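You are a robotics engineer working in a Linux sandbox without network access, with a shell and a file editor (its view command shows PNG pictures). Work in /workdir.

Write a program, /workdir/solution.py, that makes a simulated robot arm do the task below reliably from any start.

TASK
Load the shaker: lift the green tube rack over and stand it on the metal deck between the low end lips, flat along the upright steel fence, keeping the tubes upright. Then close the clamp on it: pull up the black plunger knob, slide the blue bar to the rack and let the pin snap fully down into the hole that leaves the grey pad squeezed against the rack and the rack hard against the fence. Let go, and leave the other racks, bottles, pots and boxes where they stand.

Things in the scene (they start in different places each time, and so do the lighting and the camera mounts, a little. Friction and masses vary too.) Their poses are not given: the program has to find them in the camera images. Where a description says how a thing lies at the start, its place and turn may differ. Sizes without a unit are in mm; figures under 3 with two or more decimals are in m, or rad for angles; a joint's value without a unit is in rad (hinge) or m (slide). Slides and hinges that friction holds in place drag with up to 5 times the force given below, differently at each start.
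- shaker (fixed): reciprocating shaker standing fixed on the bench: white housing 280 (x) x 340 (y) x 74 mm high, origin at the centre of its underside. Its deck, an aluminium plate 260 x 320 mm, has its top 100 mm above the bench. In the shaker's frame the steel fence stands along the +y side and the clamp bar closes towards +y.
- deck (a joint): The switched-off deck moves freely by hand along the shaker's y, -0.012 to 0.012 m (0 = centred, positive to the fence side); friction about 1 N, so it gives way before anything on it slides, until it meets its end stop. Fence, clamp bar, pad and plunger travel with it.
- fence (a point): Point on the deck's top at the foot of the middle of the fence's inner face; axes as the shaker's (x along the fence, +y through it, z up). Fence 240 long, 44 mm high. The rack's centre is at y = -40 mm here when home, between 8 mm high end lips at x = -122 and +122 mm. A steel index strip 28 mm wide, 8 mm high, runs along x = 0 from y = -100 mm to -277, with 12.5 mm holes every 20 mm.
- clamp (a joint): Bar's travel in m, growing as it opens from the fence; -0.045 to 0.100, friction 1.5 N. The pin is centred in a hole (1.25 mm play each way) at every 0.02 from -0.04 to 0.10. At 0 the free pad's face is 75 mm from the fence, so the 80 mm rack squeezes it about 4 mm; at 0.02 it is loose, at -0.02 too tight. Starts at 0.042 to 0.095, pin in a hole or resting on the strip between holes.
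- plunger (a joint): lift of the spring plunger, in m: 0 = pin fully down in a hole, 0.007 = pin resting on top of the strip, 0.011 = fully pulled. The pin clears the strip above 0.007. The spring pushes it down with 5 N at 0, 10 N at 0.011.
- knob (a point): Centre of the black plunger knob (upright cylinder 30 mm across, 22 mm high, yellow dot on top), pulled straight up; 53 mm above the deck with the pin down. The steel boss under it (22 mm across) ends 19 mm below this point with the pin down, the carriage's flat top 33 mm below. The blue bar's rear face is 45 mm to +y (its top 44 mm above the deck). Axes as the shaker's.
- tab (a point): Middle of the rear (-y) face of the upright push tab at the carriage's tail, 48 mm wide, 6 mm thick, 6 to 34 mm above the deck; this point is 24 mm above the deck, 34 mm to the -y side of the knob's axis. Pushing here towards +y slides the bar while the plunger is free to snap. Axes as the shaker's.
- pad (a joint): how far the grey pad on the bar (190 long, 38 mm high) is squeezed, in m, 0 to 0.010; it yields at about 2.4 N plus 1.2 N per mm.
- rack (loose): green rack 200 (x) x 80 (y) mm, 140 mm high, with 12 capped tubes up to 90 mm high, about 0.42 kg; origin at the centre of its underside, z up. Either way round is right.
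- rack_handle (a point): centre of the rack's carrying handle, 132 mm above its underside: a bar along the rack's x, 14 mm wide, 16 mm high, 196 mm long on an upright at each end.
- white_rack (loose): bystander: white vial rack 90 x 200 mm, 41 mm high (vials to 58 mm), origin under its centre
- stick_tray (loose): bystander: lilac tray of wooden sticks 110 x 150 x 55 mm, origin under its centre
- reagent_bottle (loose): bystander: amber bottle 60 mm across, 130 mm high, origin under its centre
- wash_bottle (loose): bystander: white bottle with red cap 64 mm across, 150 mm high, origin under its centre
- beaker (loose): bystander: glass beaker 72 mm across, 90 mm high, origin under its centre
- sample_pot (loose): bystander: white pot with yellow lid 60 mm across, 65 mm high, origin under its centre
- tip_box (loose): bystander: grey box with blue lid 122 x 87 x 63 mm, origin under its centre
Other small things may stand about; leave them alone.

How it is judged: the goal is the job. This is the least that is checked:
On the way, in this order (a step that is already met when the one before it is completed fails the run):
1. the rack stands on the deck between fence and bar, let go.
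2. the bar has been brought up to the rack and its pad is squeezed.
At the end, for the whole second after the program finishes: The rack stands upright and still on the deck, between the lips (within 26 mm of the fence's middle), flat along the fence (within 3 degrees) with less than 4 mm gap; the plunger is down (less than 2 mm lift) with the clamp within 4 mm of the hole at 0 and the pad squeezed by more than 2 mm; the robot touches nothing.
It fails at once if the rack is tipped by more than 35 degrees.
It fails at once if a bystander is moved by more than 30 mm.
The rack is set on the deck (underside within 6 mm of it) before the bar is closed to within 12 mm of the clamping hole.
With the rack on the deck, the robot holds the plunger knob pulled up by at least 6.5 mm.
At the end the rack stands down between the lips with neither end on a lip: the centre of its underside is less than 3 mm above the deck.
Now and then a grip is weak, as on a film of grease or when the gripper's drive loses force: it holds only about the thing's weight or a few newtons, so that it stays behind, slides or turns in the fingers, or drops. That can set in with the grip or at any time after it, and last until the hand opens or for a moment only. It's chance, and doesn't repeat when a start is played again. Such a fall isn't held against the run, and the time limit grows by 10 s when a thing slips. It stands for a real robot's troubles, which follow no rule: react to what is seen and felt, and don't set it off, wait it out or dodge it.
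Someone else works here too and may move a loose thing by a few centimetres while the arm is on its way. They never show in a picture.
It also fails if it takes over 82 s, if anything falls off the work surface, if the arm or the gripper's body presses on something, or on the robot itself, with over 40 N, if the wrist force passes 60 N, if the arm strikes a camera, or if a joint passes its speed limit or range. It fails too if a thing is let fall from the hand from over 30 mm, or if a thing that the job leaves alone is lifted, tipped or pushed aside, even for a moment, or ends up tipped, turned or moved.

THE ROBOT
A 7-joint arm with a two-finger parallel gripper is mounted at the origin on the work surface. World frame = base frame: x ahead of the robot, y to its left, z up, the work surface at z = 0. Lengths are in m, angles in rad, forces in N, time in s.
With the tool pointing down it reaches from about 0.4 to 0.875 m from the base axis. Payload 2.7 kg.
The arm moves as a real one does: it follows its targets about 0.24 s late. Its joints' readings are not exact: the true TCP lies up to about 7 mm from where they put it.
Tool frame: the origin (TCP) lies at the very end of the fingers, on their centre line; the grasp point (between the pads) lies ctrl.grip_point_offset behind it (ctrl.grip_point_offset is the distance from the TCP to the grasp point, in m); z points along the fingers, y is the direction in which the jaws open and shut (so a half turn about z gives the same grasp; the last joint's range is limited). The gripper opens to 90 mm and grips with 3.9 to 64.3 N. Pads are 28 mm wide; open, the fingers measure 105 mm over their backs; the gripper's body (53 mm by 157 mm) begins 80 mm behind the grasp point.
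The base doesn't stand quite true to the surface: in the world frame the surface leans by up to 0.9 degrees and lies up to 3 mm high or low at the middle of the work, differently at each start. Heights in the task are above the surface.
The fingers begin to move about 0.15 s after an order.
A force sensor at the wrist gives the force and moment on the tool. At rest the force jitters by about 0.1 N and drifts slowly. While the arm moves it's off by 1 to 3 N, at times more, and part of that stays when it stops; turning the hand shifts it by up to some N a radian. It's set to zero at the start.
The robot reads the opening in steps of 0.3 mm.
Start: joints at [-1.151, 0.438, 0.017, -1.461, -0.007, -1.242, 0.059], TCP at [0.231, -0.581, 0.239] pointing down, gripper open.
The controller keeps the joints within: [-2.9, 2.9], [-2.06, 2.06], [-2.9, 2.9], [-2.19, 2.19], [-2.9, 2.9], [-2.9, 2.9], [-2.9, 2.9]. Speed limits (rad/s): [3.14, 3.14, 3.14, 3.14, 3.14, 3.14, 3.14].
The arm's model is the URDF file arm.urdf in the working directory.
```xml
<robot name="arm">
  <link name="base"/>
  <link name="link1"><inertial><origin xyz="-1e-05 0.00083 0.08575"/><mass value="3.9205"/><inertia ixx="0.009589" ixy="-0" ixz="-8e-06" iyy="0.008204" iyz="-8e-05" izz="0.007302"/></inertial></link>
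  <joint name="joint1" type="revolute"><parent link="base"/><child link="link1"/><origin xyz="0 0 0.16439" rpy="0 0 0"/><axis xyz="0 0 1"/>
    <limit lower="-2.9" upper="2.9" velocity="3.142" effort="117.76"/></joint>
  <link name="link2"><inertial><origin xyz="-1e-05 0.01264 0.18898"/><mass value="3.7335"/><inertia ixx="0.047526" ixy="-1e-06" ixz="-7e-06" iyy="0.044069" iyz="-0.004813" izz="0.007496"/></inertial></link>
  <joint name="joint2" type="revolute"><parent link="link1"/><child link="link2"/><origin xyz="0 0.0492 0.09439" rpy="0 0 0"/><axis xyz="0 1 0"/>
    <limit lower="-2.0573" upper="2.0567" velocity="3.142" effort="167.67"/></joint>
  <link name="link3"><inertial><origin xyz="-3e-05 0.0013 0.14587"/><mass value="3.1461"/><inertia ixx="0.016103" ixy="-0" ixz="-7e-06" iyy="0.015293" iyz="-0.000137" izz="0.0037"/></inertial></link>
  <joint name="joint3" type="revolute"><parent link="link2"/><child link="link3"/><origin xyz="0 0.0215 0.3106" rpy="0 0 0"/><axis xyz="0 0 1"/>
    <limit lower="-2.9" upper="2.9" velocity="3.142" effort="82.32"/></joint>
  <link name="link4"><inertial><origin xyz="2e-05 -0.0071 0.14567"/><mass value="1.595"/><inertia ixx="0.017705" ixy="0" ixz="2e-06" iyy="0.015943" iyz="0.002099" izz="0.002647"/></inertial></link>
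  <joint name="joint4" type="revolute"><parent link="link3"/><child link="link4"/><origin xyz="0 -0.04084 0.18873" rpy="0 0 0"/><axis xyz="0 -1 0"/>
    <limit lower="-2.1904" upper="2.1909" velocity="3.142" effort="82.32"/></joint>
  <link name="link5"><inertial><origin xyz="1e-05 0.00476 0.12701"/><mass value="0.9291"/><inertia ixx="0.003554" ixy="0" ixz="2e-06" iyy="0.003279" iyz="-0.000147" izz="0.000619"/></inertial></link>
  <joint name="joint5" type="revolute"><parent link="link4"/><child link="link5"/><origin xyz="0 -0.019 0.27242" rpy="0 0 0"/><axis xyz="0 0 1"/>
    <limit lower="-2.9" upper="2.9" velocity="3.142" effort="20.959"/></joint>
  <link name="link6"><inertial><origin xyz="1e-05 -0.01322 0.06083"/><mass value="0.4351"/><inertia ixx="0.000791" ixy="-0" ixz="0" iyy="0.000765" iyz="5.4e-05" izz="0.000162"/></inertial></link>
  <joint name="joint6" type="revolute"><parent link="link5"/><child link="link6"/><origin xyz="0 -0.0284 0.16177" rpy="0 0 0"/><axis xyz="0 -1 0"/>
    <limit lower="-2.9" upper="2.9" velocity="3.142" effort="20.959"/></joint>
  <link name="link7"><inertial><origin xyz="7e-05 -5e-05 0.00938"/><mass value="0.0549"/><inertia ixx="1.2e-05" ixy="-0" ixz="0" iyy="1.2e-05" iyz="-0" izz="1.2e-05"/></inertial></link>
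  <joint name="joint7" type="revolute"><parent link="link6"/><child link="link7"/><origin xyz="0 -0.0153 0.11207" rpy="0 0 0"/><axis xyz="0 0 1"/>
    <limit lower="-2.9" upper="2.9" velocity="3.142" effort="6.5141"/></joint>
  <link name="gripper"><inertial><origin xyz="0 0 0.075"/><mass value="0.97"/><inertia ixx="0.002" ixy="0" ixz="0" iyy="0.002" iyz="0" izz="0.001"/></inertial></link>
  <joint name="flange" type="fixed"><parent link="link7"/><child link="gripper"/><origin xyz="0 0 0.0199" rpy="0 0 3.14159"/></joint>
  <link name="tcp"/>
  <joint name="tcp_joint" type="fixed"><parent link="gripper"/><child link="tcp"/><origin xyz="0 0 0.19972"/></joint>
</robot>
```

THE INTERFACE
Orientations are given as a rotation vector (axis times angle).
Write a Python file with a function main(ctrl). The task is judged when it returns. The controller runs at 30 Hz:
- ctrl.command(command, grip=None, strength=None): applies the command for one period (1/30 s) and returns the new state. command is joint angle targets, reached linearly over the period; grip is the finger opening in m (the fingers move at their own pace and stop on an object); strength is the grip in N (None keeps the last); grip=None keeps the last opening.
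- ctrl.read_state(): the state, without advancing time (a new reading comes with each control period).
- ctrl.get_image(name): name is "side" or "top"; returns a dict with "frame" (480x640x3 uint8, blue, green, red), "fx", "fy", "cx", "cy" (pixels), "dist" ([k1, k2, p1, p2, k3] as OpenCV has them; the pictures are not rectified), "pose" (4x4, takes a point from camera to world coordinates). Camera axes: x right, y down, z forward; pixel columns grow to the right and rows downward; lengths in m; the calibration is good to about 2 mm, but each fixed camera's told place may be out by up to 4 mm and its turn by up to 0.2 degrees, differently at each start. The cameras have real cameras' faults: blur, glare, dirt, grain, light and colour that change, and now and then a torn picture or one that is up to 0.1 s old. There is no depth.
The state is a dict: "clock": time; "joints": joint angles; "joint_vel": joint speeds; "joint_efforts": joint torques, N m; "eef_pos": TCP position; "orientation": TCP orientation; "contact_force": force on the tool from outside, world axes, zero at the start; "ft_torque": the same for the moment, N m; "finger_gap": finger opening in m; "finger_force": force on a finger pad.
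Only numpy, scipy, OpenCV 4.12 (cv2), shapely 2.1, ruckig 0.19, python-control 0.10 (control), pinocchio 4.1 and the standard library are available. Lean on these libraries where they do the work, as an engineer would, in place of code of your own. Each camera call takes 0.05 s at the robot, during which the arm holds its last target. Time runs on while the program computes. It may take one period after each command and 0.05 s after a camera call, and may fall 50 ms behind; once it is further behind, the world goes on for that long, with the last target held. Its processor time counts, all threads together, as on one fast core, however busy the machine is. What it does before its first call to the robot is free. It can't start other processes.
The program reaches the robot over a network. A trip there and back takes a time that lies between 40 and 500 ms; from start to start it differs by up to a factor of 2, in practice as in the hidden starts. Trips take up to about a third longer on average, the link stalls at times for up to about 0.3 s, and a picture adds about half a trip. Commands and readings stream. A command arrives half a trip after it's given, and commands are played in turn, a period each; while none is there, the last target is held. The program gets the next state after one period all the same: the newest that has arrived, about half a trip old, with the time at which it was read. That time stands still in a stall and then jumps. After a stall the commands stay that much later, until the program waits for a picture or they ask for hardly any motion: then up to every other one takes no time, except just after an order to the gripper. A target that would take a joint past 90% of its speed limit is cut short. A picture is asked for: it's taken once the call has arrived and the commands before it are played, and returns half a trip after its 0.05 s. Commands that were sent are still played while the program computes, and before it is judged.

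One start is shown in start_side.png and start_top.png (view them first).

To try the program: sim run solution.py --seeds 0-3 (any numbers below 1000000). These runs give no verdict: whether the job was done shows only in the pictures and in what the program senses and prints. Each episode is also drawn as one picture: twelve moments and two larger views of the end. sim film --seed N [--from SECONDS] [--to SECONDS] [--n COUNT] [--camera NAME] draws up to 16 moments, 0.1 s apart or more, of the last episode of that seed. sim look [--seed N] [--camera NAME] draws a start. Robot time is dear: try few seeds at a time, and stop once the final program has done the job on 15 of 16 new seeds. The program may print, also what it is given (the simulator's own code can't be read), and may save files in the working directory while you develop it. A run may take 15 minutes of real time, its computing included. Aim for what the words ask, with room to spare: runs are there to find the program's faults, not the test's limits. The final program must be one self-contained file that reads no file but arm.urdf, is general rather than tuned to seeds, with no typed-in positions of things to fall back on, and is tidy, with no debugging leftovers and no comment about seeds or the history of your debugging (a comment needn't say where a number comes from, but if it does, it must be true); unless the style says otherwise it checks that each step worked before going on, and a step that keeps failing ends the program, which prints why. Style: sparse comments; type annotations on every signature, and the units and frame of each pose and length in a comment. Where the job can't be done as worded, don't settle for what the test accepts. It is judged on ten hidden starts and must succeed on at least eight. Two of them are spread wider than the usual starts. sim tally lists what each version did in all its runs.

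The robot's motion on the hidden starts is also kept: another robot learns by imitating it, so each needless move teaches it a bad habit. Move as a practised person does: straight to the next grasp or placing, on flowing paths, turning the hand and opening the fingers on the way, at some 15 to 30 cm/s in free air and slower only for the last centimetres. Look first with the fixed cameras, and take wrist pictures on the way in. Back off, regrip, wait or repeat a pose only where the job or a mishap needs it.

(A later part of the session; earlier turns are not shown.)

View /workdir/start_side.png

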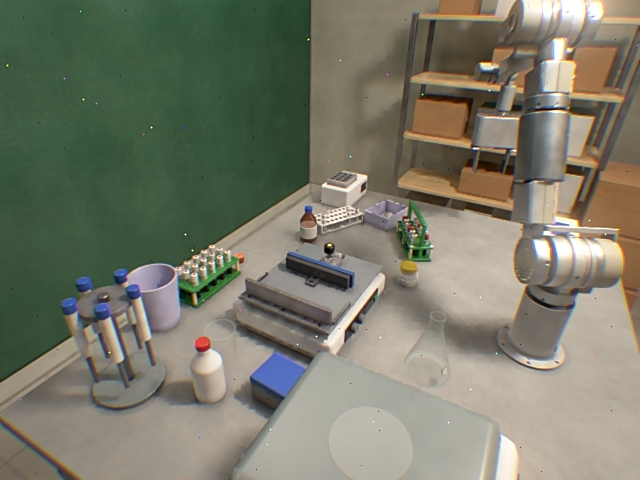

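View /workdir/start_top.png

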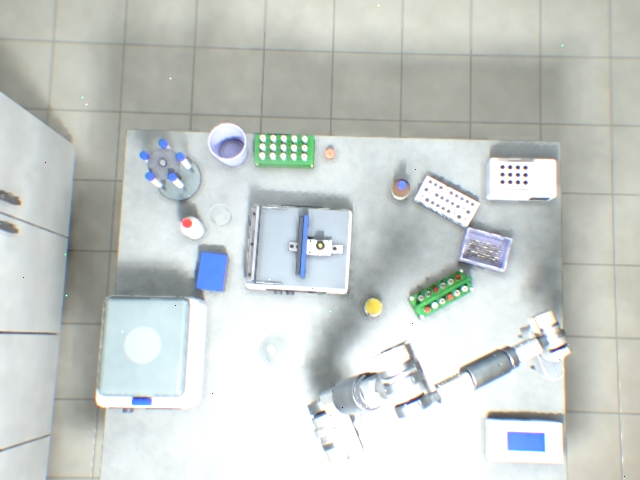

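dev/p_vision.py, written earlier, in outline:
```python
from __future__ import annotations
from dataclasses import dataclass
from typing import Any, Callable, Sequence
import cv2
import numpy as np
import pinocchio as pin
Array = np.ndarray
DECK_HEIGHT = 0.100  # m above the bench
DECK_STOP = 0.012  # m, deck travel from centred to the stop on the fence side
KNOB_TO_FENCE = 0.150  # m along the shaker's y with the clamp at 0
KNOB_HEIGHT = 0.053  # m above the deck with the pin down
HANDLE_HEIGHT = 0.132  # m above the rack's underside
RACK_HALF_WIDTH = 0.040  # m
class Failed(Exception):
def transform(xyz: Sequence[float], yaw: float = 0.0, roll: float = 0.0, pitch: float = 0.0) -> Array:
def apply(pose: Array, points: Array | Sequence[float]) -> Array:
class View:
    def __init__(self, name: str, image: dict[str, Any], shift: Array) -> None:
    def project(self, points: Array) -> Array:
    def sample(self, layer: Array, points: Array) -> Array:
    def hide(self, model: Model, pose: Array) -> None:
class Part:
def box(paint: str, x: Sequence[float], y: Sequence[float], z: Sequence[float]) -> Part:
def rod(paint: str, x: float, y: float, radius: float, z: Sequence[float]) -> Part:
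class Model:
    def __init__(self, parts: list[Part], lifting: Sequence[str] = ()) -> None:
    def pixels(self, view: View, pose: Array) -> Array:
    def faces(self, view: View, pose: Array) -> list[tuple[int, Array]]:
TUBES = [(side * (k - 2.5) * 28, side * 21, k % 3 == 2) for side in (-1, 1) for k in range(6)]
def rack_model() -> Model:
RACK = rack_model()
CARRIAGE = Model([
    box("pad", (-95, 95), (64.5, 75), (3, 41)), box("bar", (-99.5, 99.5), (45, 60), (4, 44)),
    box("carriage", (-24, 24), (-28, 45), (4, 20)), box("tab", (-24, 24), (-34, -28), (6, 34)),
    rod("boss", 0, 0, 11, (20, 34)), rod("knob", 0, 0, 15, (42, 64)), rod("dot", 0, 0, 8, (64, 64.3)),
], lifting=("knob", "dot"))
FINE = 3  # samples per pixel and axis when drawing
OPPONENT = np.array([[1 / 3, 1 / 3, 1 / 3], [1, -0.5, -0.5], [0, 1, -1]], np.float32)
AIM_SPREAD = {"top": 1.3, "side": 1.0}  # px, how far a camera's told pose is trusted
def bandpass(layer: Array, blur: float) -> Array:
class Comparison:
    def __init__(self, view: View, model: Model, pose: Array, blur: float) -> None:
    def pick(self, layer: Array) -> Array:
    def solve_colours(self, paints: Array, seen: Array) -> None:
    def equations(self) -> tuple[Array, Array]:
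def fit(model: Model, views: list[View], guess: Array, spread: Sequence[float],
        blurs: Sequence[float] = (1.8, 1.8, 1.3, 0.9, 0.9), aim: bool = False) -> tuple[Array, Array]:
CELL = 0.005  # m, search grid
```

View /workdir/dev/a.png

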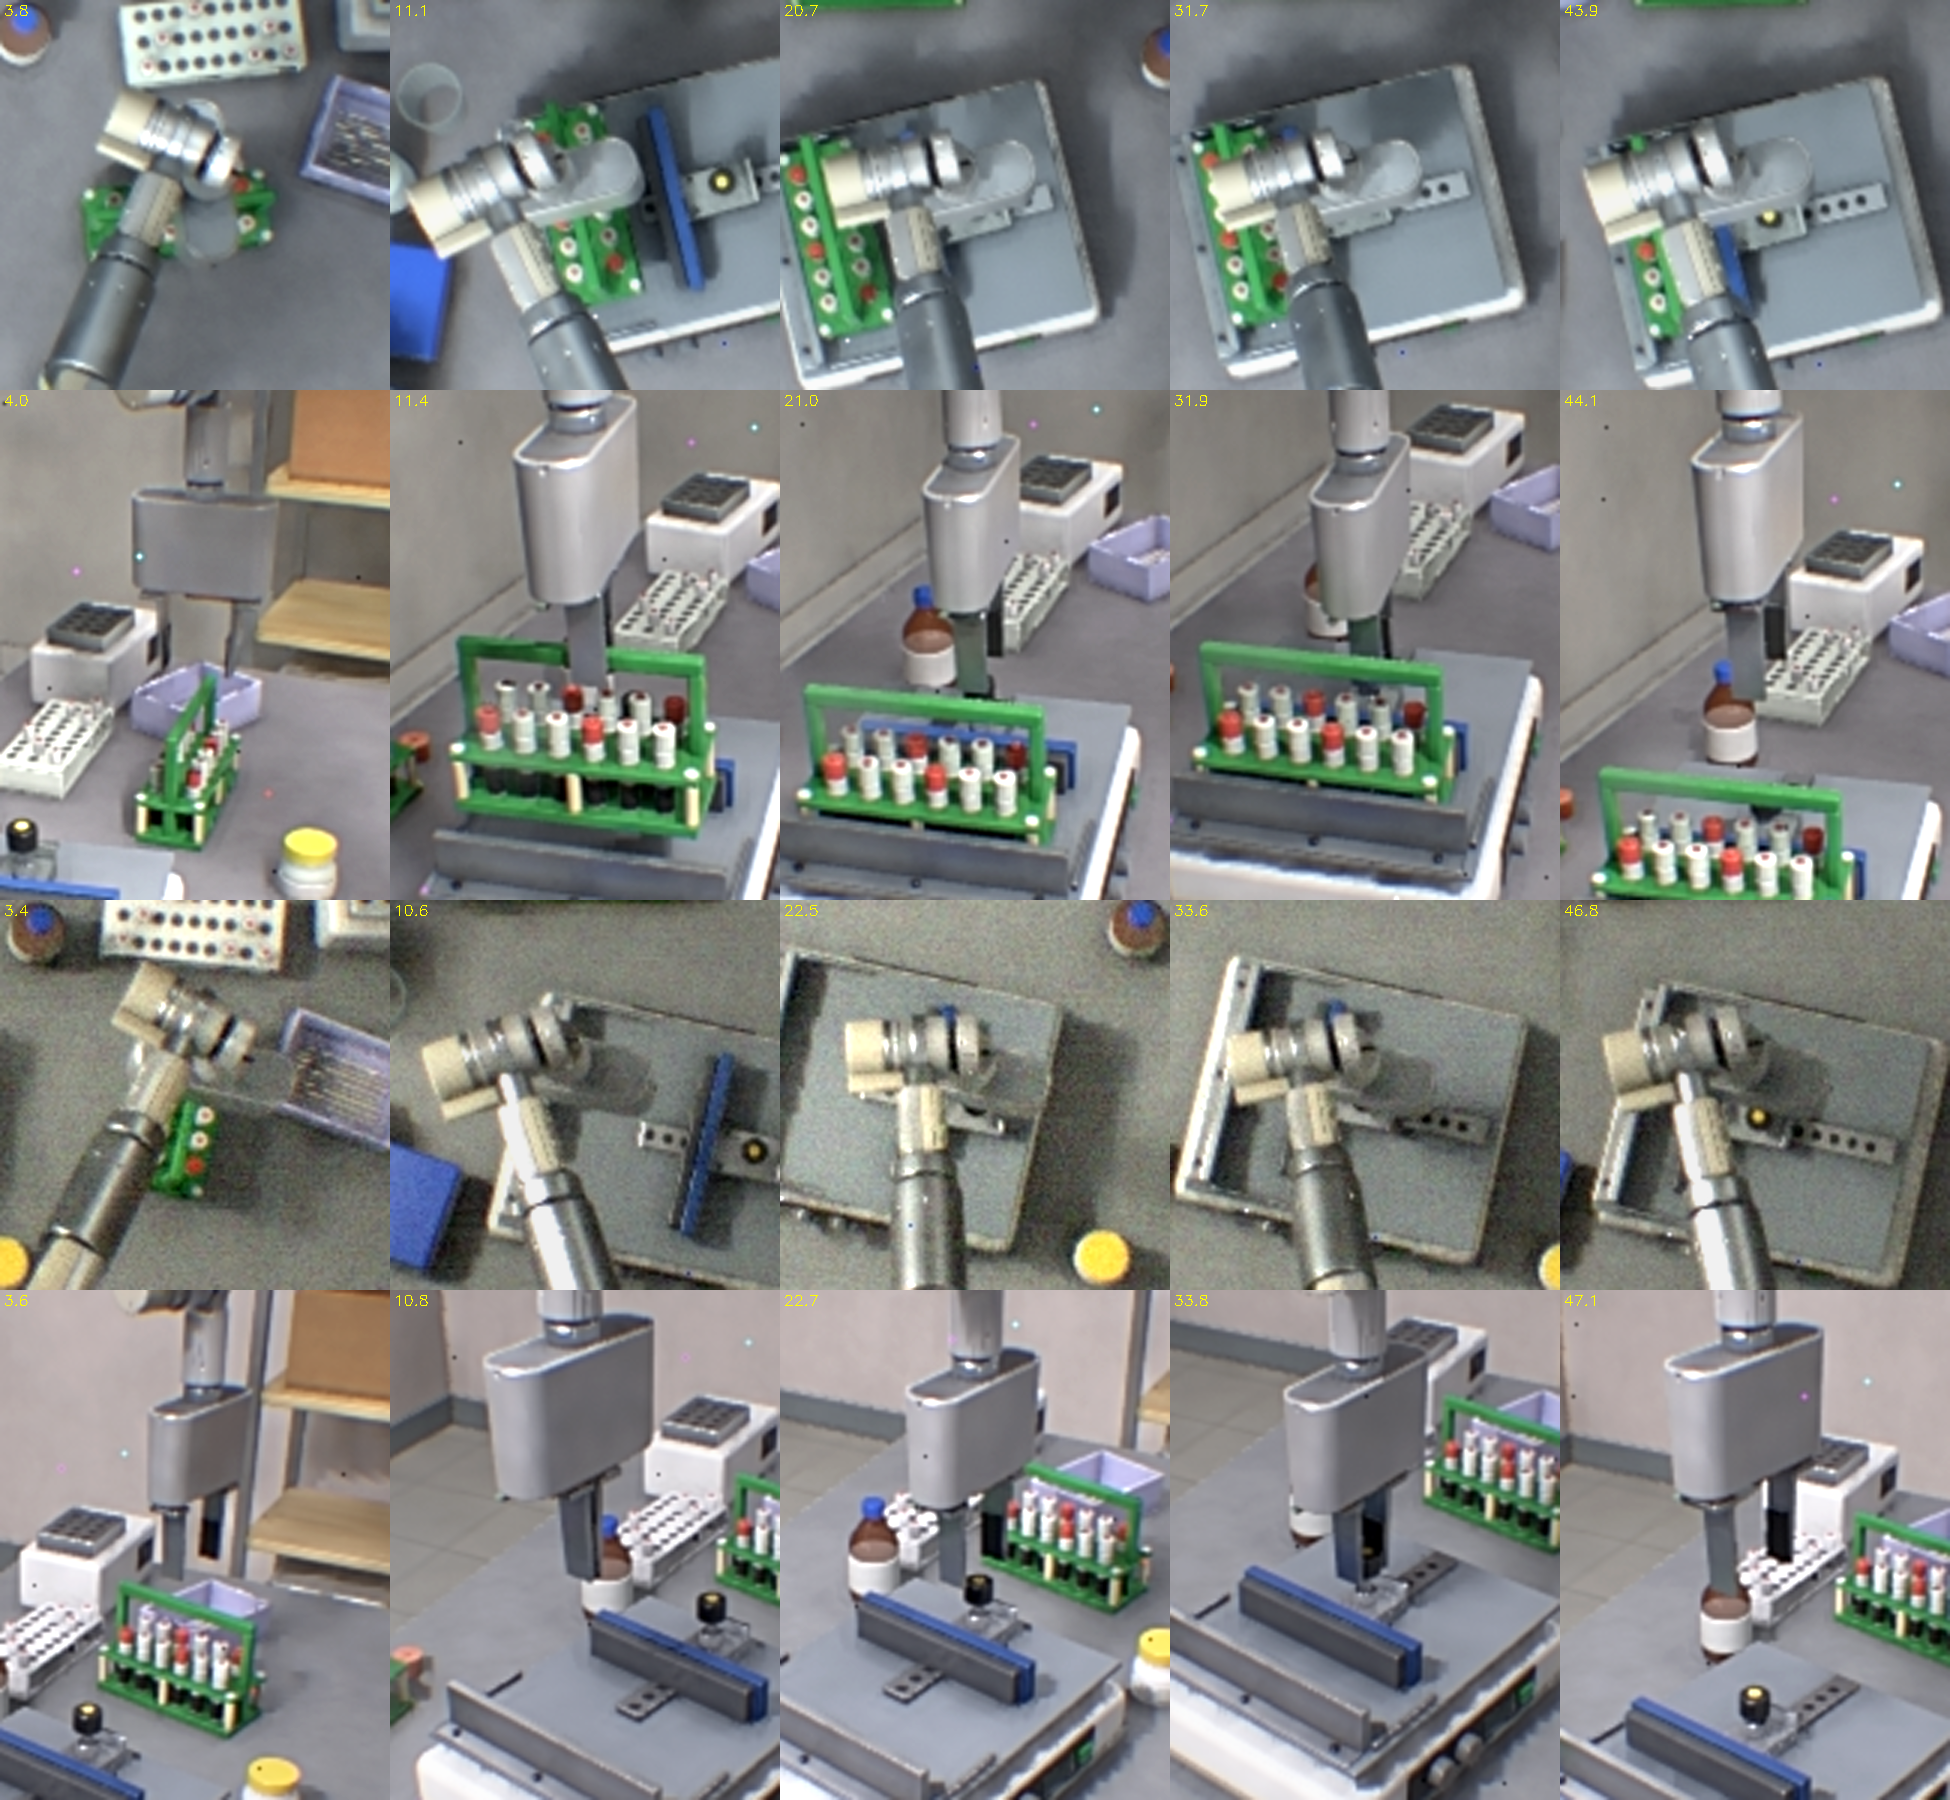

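```bash
cd /workdir/dev; cat > tab.py <<'E'
import pickle,sys,numpy as np
np.set_printoptions(precision=1,suppress=True,linewidth=200,floatmode='fixed')
rows,_=pickle.load(open(f'/workdir/dev/log/{sys.argv[1]}.pkl','rb'));t0,t1,n=map(float,sys.argv[2:5])
for s,T,g,names in [r for r in rows if t0<=r[0]['clock']<=t1][::int(n)]:
    print('%.2f'%s['clock'],'T',T[:3]*1000,'P',s['eef_pos']*1000,'F',s['contact_force'],'gap %.1f ff %.0f'%(s['finger_gap']*1000,s['finger_force']),'<'.join(names[1:4]))
E
python tab.py 21453711 26 45.8 8; echo; python tab.py 21432879 24 43 8
```

```text
26.00 T [588.8  76.7 149.2] P [588.8  76.6 149.3] F [-3.3 -0.4  1.2] gap 29.6 ff 40 hold<main<main
26.26 T [588.8  76.7 149.2] P [588.8  76.6 149.3] F [-3.3 -0.5  1.4] gap 29.6 ff 40 move<main<main
26.54 T [588.8  76.7 150.0] P [588.8  76.6 149.3] F [-3.3 -0.3  1.5] gap 29.6 ff 40 move<main<main
26.81 T [588.8  76.7 151.1] P [588.8  76.6 149.3] F [-3.4 -0.7  1.4] gap 29.6 ff 40 move<main<main
26.92 T [588.8  76.7 152.2] P [588.8  76.6 149.3] F [-3.3 -0.5  1.3] gap 29.6 ff 40 move<main<main
27.33 T [588.8  76.7 153.2] P [588.7  76.6 149.3] F [-0.0  0.1 -0.8] gap 29.6 ff 40 move<main<main
27.61 T [588.8  76.7 154.3] P [588.6  76.6 149.4] F [ 3.1  0.6 -2.4] gap 29.6 ff 40 move<main<main
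27.85 T [588.8  76.7 155.4] P [588.5  76.6 149.4] F [ 4.4  0.7 -6.8] gap 29.6 ff 40 move<main<main
28.12 T [588.8  76.7 156.4] P [588.5  76.6 149.8] F [ 5.1  1.0 -8.9] gap 29.6 ff 40 move<main<main
28.41 T [588.8  76.7 157.5] P [588.5  76.6 150.2] F [ 5.1  0.5 -8.8] gap 29.6 ff 40 move<main<main
28.68 T [588.8  76.7 158.6] P [588.5  76.6 150.7] F [ 5.5  0.6 -9.0] gap 29.6 ff 40 move<main<main
28.93 T [588.8  76.7 159.6] P [588.5  76.6 151.0] F [ 5.6  0.8 -9.5] gap 29.6 ff 40 move<main<main
29.18 T [588.8  76.7 160.7] P [588.5  76.5 151.4] F [ 5.5  0.6 -9.7] gap 29.6 ff 40 move<main<main
29.48 T [588.8  76.7 161.8] P [588.5  76.5 152.9] F [  6.0   0.5 -10.4] gap 29.6 ff 40 move<main<main
29.72 T [588.8  76.7 162.8] P [588.4  76.5 153.5] F [  6.5   0.3 -12.8] gap 29.6 ff 40 move<main<main
30.00 T [588.8  76.7 163.5] P [588.4  76.5 153.5] F [  8.2   0.5 -18.1] gap 29.6 ff 40 hold<main<main
30.15 T [588.8  76.7 163.5] P [588.3  76.5 153.6] F [  9.0   0.3 -20.5] gap 29.6 ff 40 hold<main<main
30.54 T [588.8  76.7 163.5] P [588.3  76.5 153.6] F [ 11.3   0.5 -26.2] gap 29.6 ff 40 move<main<main
30.81 T [588.8  76.7 162.2] P [588.3  76.5 153.6] F [ 11.2   0.6 -26.5] gap 29.6 ff 40 move<main<main
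31.07 T [588.8  76.7 161.5] P [588.3  76.5 153.6] F [ 11.3   0.4 -26.7] gap 29.6 ff 40 move<main<main
31.32 T [588.7  78.5 161.5] P [588.3  76.5 153.6] F [ 11.3   0.6 -26.8] gap 29.6 ff 40 move<main<main
31.59 T [588.4  87.4 161.5] P [588.3  76.5 153.6] F [ 11.5   0.7 -26.7] gap 29.6 ff 40 move<main<main
31.82 T [588.0  98.1 161.5] P [588.2  76.7 153.7] F [ 13.1  -6.4 -27.2] gap 29.6 ff 40 move<main<main
32.12 T [587.6 108.7 161.5] P [587.8  84.5 153.9] F [ 18.6  -6.6 -38.8] gap 29.6 ff 40 move<main<main
32.39 T [587.2 119.0 161.5] P [587.5  91.0 154.0] F [ 22.9  -6.9 -46.7] gap 29.6 ff 40 move<main<main
32.67 T [587.1 123.6 161.5] P [587.3 101.7 154.1] F [ 18.2  -7.5 -42.9] gap 29.6 ff 40 move<main<main
32.94 T [587.1 123.7 161.5] P [587.1 111.4 154.1] F [ 14.9  -7.4 -40.5] gap 29.6 ff 40 hold<settle<main
33.21 T [587.1 123.7 161.5] P [587.0 115.9 154.2] F [ 15.7  -6.7 -40.1] gap 29.6 ff 40 hold<settle<main
33.48 T [587.1 123.7 161.5] P [587.0 116.5 154.2] F [ 15.4  -7.1 -40.1] gap 29.6 ff 40 hold<settle<main
33.74 T [587.1 123.7 161.5] P [587.0 116.5 154.2] F [ 15.1  -7.2 -40.4] gap 29.6 ff 40 hold<settle<main
34.39 T [587.1 123.7 161.2] P [587.0 116.5 154.2] F [ 15.2  -7.0 -40.0] gap 29.6 ff 40 move<main<main
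34.78 T [587.1 123.7 159.7] P [587.0 116.5 154.2] F [ 15.4  -7.1 -40.1] gap 29.6 ff 40 move<main<main
35.05 T [587.1 123.7 159.5] P [587.0 116.5 154.1] F [ 14.4  -7.1 -35.4] gap 29.6 ff 40 hold<main<main
35.32 T [587.1 123.7 159.5] P [584.1 116.8 155.2] F [-4.4 -1.9 -1.3] gap 34.3 ff 0 hold<main<main
35.58 T [587.1 123.7 159.5] P [585.7 121.6 157.1] F [-2.8 -1.9  0.2] gap 63.6 ff 0 move<main<main
35.84 T [587.1 122.5 159.0] P [586.2 123.3 158.9] F [-3.5 -1.1  0.0] gap 66.1 ff 0 move<main<main
36.11 T [587.3 117.8 155.9] P [586.3 123.4 159.4] F [-3.5 -1.5  0.2] gap 66.1 ff 0 move<main<main
36.37 T [587.3 116.7 150.9] P [588.3 123.3 159.4] F [-3.7 -1.7 -0.1] gap 66.1 ff 0 move<main<main
36.64 T [587.3 116.7 145.6] P [589.0 118.4 157.1] F [-3.2 -1.8 -0.6] gap 66.1 ff 0 move<main<main
36.92 T [587.3 116.7 140.3] P [588.0 116.8 150.6] F [-2.7 -1.0 -0.2] gap 66.1 ff 0 move<main<main
37.18 T [587.3 116.7 136.8] P [587.4 116.5 143.3] F [-3.3 -1.7  0.1] gap 66.1 ff 0 move<main<main
37.45 T [587.3 116.7 136.5] P [587.4 116.2 139.0] F [-4.2 -4.3  4.4] gap 66.1 ff 2 move<main<main
37.73 T [587.3 117.7 136.5] P [587.5 116.1 138.8] F [-6.8 -3.2 12.6] gap 66.1 ff 6 move<main<main
37.98 T [587.2 119.0 136.5] P [587.5 116.1 138.7] F [-7.0 -3.3 12.9] gap 66.1 ff 6 move<main<main
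38.24 T [587.2 120.4 136.5] P [587.5 116.1 138.7] F [-6.7 -3.3 12.9] gap 66.1 ff 6 move<main<main
38.51 T [587.1 121.7 136.5] P [587.6 116.2 138.7] F [-5.8 -3.3 12.2] gap 66.1 ff 6 move<main<main
38.77 T [587.1 123.0 136.5] P [587.6 116.2 138.6] F [-5.8 -3.1 15.0] gap 66.1 ff 7 move<main<main
39.05 T [587.1 124.4 136.5] P [587.8 115.9 136.9] F [-2.6 -7.2  5.4] gap 66.1 ff 3 move<main<main
39.30 T [587.0 125.7 136.5] P [587.8 116.4 136.8] F [-2.6 -8.5  6.0] gap 66.1 ff 4 move<main<main
39.58 T [587.0 127.0 136.5] P [587.7 116.9 136.8] F [ -1.6 -10.7   6.6] gap 66.1 ff 5 move<main<main
39.83 T [586.9 128.4 136.5] P [587.7 118.0 136.8] F [ -0.1 -10.6   7.5] gap 66.1 ff 4 move<main<main
40.12 T [586.9 129.7 136.5] P [587.6 119.3 136.8] F [  0.6 -11.6   7.0] gap 66.1 ff 5 move<main<main
40.38 T [586.8 131.0 136.5] P [587.6 120.5 136.8] F [  0.9 -10.0   6.9] gap 66.1 ff 5 move<main<main
40.64 T [586.8 132.4 136.5] P [587.2 121.8 136.2] F [ 1.0 -9.9  7.7] gap 66.1 ff 5 move<main<main
40.92 T [586.7 133.7 136.5] P [586.9 123.0 135.9] F [  2.5 -10.0   7.3] gap 66.1 ff 5 move<main<main
41.17 T [586.7 135.0 136.5] P [586.8 124.3 135.8] F [  1.0 -10.2   7.9] gap 66.1 ff 5 move<main<main
41.45 T [586.6 136.4 136.5] P [586.8 125.7 135.8] F [  0.7 -10.9   8.0] gap 66.1 ff 4 move<main<main
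41.72 T [586.6 137.7 136.5] P [586.8 127.1 135.8] F [ -0.1 -10.5   8.4] gap 66.1 ff 4 move<main<main
41.98 T [586.5 139.0 136.5] P [586.6 128.3 135.5] F [  1.2 -10.4   7.2] gap 66.1 ff 5 move<main<main
42.22 T [586.5 140.4 136.5] P [586.6 129.6 135.5] F [-0.6 -9.8  8.1] gap 66.1 ff 5 move<main<main
42.49 T [586.4 141.7 136.5] P [586.5 130.9 135.5] F [-1.6 -9.9  8.5] gap 66.1 ff 4 move<main<main
42.78 T [586.4 143.0 136.5] P [586.4 132.5 135.3] F [-1.0 -7.2  4.8] gap 66.1 ff 3 move<main<main
43.05 T [586.3 144.4 136.5] P [586.1 134.3 135.0] F [-1.4 -7.8  6.1] gap 66.1 ff 3 move<main<main
43.32 T [586.3 145.7 136.5] P [586.1 135.1 134.9] F [ -2.0 -11.4   7.1] gap 66.1 ff 5 move<main<main
43.58 T [586.2 147.0 136.5] P [586.2 135.2 134.9] F [ -3.1 -14.3   8.0] gap 66.1 ff 6 move<main<main
43.84 T [586.2 148.4 136.5] P [586.2 135.2 134.8] F [ -2.6 -16.7   7.8] gap 66.1 ff 8 move<main<main
44.10 T [586.1 149.7 136.5] P [586.2 135.3 134.8] F [ -2.1 -19.4   7.7] gap 66.1 ff 9 move<main<main
44.38 T [586.1 151.0 136.5] P [586.2 135.3 134.7] F [ -2.0 -21.6   7.2] gap 66.1 ff 10 move<main<main
44.65 T [586.1 151.7 136.5] P [586.2 135.4 134.7] F [ -1.7 -24.5   7.4] gap 66.1 ff 11 hold<main<main
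44.92 T [586.1 151.7 136.5] P [586.2 135.4 134.6] F [ -1.7 -25.0   7.3] gap 66.1 ff 12 move<main<main
45.18 T [586.1 150.4 136.5] P [586.2 135.4 134.6] F [ -1.8 -25.6   7.4] gap 66.1 ff 12 move<main<main
45.45 T [586.3 145.6 149.1] P [586.2 135.4 134.6] F [ -1.8 -25.7   7.3] gap 66.1 ff 12 move<main<main
45.70 T [586.3 144.7 196.5] P [586.0 135.4 134.8] F [  5.9 -25.2 -12.2] gap 66.1 ff 12 move<main<main

24.02 T [574.0  91.4 150.3] P [574.1  91.2 150.3] F [2.0 1.8 0.2] gap 29.6 ff 40 move<main<main
24.31 T [574.0  91.4 151.2] P [574.1  91.2 150.3] F [1.9 1.7 0.2] gap 29.6 ff 40 move<main<main
24.56 T [574.0  91.4 152.2] P [574.1  91.2 150.3] F [1.9 1.7 0.2] gap 29.6 ff 40 move<main<main
24.83 T [574.0  91.4 153.3] P [574.1  91.2 150.3] F [1.8 1.8 0.2] gap 29.6 ff 40 move<main<main
25.09 T [574.0  91.4 154.4] P [574.0  91.2 150.3] F [ 6.0  2.2 -1.5] gap 29.6 ff 40 move<main<main
25.37 T [574.0  91.4 155.4] P [573.9  91.2 150.3] F [ 8.1  2.6 -4.1] gap 29.6 ff 40 move<main<main
25.62 T [574.0  91.4 156.5] P [573.9  91.2 150.5] F [ 9.6  3.1 -8.9] gap 29.6 ff 40 move<main<main
25.89 T [574.0  91.4 157.6] P [573.9  91.2 150.9] F [ 9.9  3.1 -9.0] gap 29.6 ff 40 move<main<main
26.17 T [574.0  91.4 158.6] P [573.9  91.2 151.3] F [ 9.9  3.0 -9.2] gap 29.6 ff 40 move<main<main
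26.43 T [574.0  91.4 159.7] P [573.9  91.2 151.8] F [10.1  2.7 -9.7] gap 29.6 ff 40 move<main<main
26.70 T [574.0  91.4 160.8] P [573.9  91.2 152.5] F [ 9.9  3.0 -9.8] gap 29.6 ff 40 move<main<main
26.97 T [574.0  91.4 161.8] P [573.9  91.2 153.7] F [ 10.1   3.1 -10.3] gap 29.6 ff 40 move<main<main
27.23 T [574.0  91.4 162.9] P [573.9  91.2 154.4] F [ 10.6   2.9 -10.5] gap 29.6 ff 40 move<main<main
27.51 T [574.0  91.4 164.0] P [573.8  91.2 154.5] F [ 12.3   3.3 -16.1] gap 29.6 ff 40 move<main<main
27.76 T [574.0  91.4 164.1] P [573.8  91.2 154.6] F [ 13.4   3.5 -20.4] gap 29.6 ff 40 hold<main<main
28.03 T [574.0  91.4 164.1] P [573.7  91.2 154.6] F [ 15.1   4.0 -24.6] gap 29.6 ff 40 hold<main<main
28.30 T [574.0  91.4 163.6] P [573.7  91.3 154.6] F [ 15.4   4.3 -25.5] gap 29.6 ff 40 move<main<main
28.57 T [574.0  91.4 162.2] P [573.7  91.3 154.6] F [ 15.4   4.0 -25.7] gap 29.6 ff 40 move<main<main
28.83 T [574.0  91.6 162.1] P [573.7  91.3 154.6] F [ 15.4   4.2 -25.6] gap 29.6 ff 40 move<main<main
29.10 T [572.8  96.8 162.1] P [573.7  91.3 154.6] F [ 15.2   4.2 -25.7] gap 29.6 ff 40 move<main<main
29.36 T [570.4 107.0 162.1] P [573.6  91.7 154.6] F [ 15.4   3.4 -25.4] gap 29.6 ff 40 move<main<main
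29.62 T [568.0 117.4 162.1] P [572.3  98.4 154.6] F [ 11.5  -0.5 -22.7] gap 29.6 ff 40 move<main<main
29.91 T [565.6 127.8 162.1] P [570.0 109.0 154.6] F [  9.4  -1.2 -21.1] gap 29.6 ff 40 move<main<main
30.17 T [564.0 135.0 162.1] P [567.8 119.0 154.6] F [  8.2  -0.9 -20.4] gap 29.6 ff 40 move<main<main
30.43 T [563.8 135.8 162.1] P [565.7 128.1 154.6] F [  9.3  -0.9 -19.8] gap 29.6 ff 40 hold<settle<main
30.69 T [563.8 135.8 162.1] P [565.0 131.5 154.6] F [  9.0  -3.2 -20.5] gap 29.6 ff 40 hold<settle<main
30.97 T [563.8 135.8 162.1] P [564.9 131.7 154.6] F [  9.3  -3.3 -20.8] gap 29.6 ff 40 hold<settle<main
31.24 T [563.8 135.8 162.1] P [564.9 131.7 154.6] F [  9.1  -3.5 -20.7] gap 29.6 ff 40 hold<settle<main
32.06 T [563.8 135.8 162.1] P [564.9 131.8 154.6] F [  9.2  -3.5 -20.9] gap 29.6 ff 40 move<main<main
32.34 T [563.8 135.8 160.8] P [564.9 131.8 154.6] F [  9.3  -3.2 -20.9] gap 29.6 ff 40 move<main<main
32.62 T [563.8 135.8 160.1] P [564.9 131.8 154.6] F [  9.1  -3.3 -20.8] gap 29.6 ff 40 move<main<main
32.88 T [563.8 135.8 160.1] P [564.9 131.7 154.6] F [ 10.2  -2.9 -18.5] gap 29.6 ff 40 hold<main<main
33.16 T [563.8 135.8 160.1] P [564.2 134.4 158.5] F [0.3 3.1 0.4] gap 51.5 ff 0 hold<main<main
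33.42 T [563.8 135.5 160.0] P [564.2 135.8 160.4] F [0.5 2.9 0.0] gap 65.8 ff 0 move<main<main
33.67 T [564.7 131.6 158.0] P [563.7 135.8 160.3] F [ 0.7  3.0 -0.0] gap 66.1 ff 0 move<main<main
33.94 T [565.3 129.0 153.5] P [562.9 135.5 159.7] F [ 0.5  2.7 -0.2] gap 66.1 ff 0 move<main<main
34.21 T [565.4 129.0 148.2] P [564.9 131.7 158.5] F [0.4 2.3 0.1] gap 66.1 ff 0 move<main<main
34.48 T [565.4 129.0 142.9] P [565.4 129.5 152.8] F [0.8 2.8 0.1] gap 66.1 ff 0 move<main<main
34.75 T [565.4 129.0 138.2] P [565.3 129.2 145.9] F [ 0.4  2.2 -0.1] gap 66.1 ff 0 move<main<main
35.02 T [565.4 129.0 137.1] P [565.3 129.1 140.5] F [0.4 2.1 0.2] gap 66.1 ff 0 move<main<main
35.28 T [565.4 129.0 137.1] P [565.3 129.1 137.6] F [0.6 2.7 0.1] gap 66.1 ff 0 hold<settle<main
35.53 T [565.2 129.8 137.1] P [565.3 129.2 137.2] F [0.7 2.4 0.1] gap 66.1 ff 0 move<main<main
35.82 T [564.9 131.1 137.1] P [565.4 128.4 137.2] F [0.4 2.5 0.2] gap 66.1 ff 0 move<main<main
36.08 T [564.6 132.4 137.1] P [565.4 128.4 137.2] F [0.6 2.6 0.2] gap 66.1 ff 0 move<main<main
36.34 T [564.3 133.7 137.1] P [565.2 129.3 137.1] F [ 0.7  2.6 -0.1] gap 66.1 ff 0 move<main<main
36.58 T [564.0 135.0 137.1] P [564.6 131.8 137.1] F [0.5 2.6 0.1] gap 66.1 ff 0 move<main<main
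36.89 T [563.7 136.3 137.1] P [564.1 133.8 137.1] F [0.3 2.5 0.0] gap 66.1 ff 0 move<main<main
37.15 T [563.4 137.6 137.1] P [563.9 135.0 137.1] F [ 1.0  2.7 -0.0] gap 66.1 ff 0 move<main<main
37.41 T [563.1 138.9 137.1] P [563.7 135.7 137.2] F [ 1.5 -0.5  0.2] gap 65.8 ff 2 move<main<main
37.66 T [562.8 140.2 137.1] P [563.6 135.8 137.2] F [ 1.3 -4.7  0.5] gap 65.8 ff 4 move<main<main
37.92 T [562.5 141.5 137.1] P [563.6 136.0 137.2] F [ 1.1 -6.9  0.8] gap 65.8 ff 5 move<main<main
38.22 T [562.2 142.8 137.1] P [563.4 136.9 137.3] F [ 1.3 -8.9  0.9] gap 65.8 ff 6 move<main<main
38.47 T [561.9 144.1 137.1] P [563.1 137.9 137.3] F [ 1.6 -9.8  1.0] gap 65.8 ff 6 move<main<main
38.75 T [561.6 145.4 137.1] P [563.0 138.8 137.3] F [  2.1 -10.6   1.3] gap 65.8 ff 6 move<main<main
38.92 T [561.3 146.7 137.1] P [562.7 139.7 137.3] F [ 1.9 -9.7  0.2] gap 65.8 ff 6 move<main<main
39.28 T [561.0 148.0 137.1] P [562.5 140.9 137.3] F [  2.4 -10.9   0.5] gap 65.8 ff 7 move<main<main
39.54 T [560.7 149.3 137.1] P [562.4 141.1 137.3] F [  2.5 -11.5   0.6] gap 65.8 ff 7 move<main<main
39.82 T [560.4 150.6 137.1] P [562.3 141.8 137.4] F [  2.4 -13.1   0.6] gap 65.8 ff 8 move<main<main
40.09 T [560.1 151.9 137.1] P [562.3 141.9 137.4] F [  2.3 -16.1   0.7] gap 65.8 ff 9 move<main<main
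40.35 T [559.8 153.2 137.1] P [562.2 141.9 137.5] F [  3.4 -17.5  -0.9] gap 65.8 ff 10 move<main<main
40.62 T [559.5 154.5 137.1] P [562.2 141.9 137.5] F [  2.9 -18.8   3.2] gap 65.8 ff 11 move<main<main
40.88 T [559.2 155.8 137.1] P [562.1 141.9 137.6] F [  3.0 -20.6   2.6] gap 65.8 ff 12 move<main<main
41.16 T [558.9 157.1 137.1] P [562.1 142.0 137.7] F [  3.8 -22.5   1.5] gap 65.8 ff 13 move<main<main
41.42 T [558.8 157.4 137.1] P [562.1 142.0 137.7] F [  4.1 -24.5   0.8] gap 65.8 ff 14 hold<main<main
41.69 T [558.8 157.2 137.1] P [562.0 142.0 137.8] F [  3.3 -26.2   4.6] gap 65.5 ff 15 move<main<main
41.94 T [559.7 153.6 139.2] P [562.0 142.1 137.8] F [  3.6 -26.6   3.8] gap 65.5 ff 15 move<main<main
42.20 T [560.3 150.6 170.9] P [562.0 142.1 137.8] F [  3.7 -26.8   3.9] gap 65.5 ff 15 move<main<main
42.48 T [560.4 150.6 223.8] P [559.8 141.6 141.4] F [ 11.2 -14.8 -13.6] gap 65.8 ff 9 move<main<main
42.74 T [560.4 150.6 272.3] P [558.2 147.7 182.7] F [0.4 4.2 1.7] gap 66.1 ff 0 move<main<main
```

```bash
cd /workdir/dev; cat > t7.py <<'E'
import pickle,numpy as np,cv2,pinocchio as pin
from p_vision import *
m=pin.buildModelFromUrdf('../arm.urdf');d=m.createData()
LIMBS=[(2,(0,0.02,0),(0,0.02,0.31),.065),(3,(0,0,0),(0,0,.19),.06),(4,(0,.09,0),(0,-.06,0),.065),(4,(0,-.019,0),(0,-.019,.27),.042),(5,(0,0,0),(0,0,.12),.034),(6,(0,.05,0),(0,-.05,0),.04),(6,(0,-.015,0),(0,-.015,.13),.032),(7,(0,-.052,.04),(0,.052,.04),.03),(7,(0,-.052,.11),(0,.052,.11),.03)]
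o=[]
for tag in('21432879','21450843'):
    rows,ims=pickle.load(open(f'log/{tag}.pkl','rb'));r=[]
    for n,im,st,k in ims[2:6]:
        v=View(n,im,np.zeros(2));pin.forwardKinematics(m,d,st['joints']);f=cv2.resize(im['frame'],None,fx=3,fy=3,interpolation=2);f=cv2.convertScaleAbs(f,alpha=1.4)
        for j,a,b,rad in LIMBS:
            P=apply(d.oMi[j].homogeneous,[a,b]);uv=(v.project(P)*3+1).astype(int);M=np.zeros(f.shape[:2],np.uint8)
            cv2.line(M,*uv,1,int(6*rad*im['fx']/((P.mean(0)-v.origin)@im['pose'][:3,2])));cv2.drawContours(f,cv2.findContours(M,0,1)[0],-1,(255,0,255))
        c=(v.project(st['eef_pos']+([-.1,0,.1] if n=='top' else [0,0,.15]))*3).astype(int);r.append(np.pad(f,((400,400),(400,400),(0,0)))[c[1]+100:c[1]+700,c[0]+175:c[0]+625])
    o.append(np.hstack(r))
cv2.imwrite('a.png',np.vstack(o))
E
python t7.py
```

View /workdir/dev/a.png

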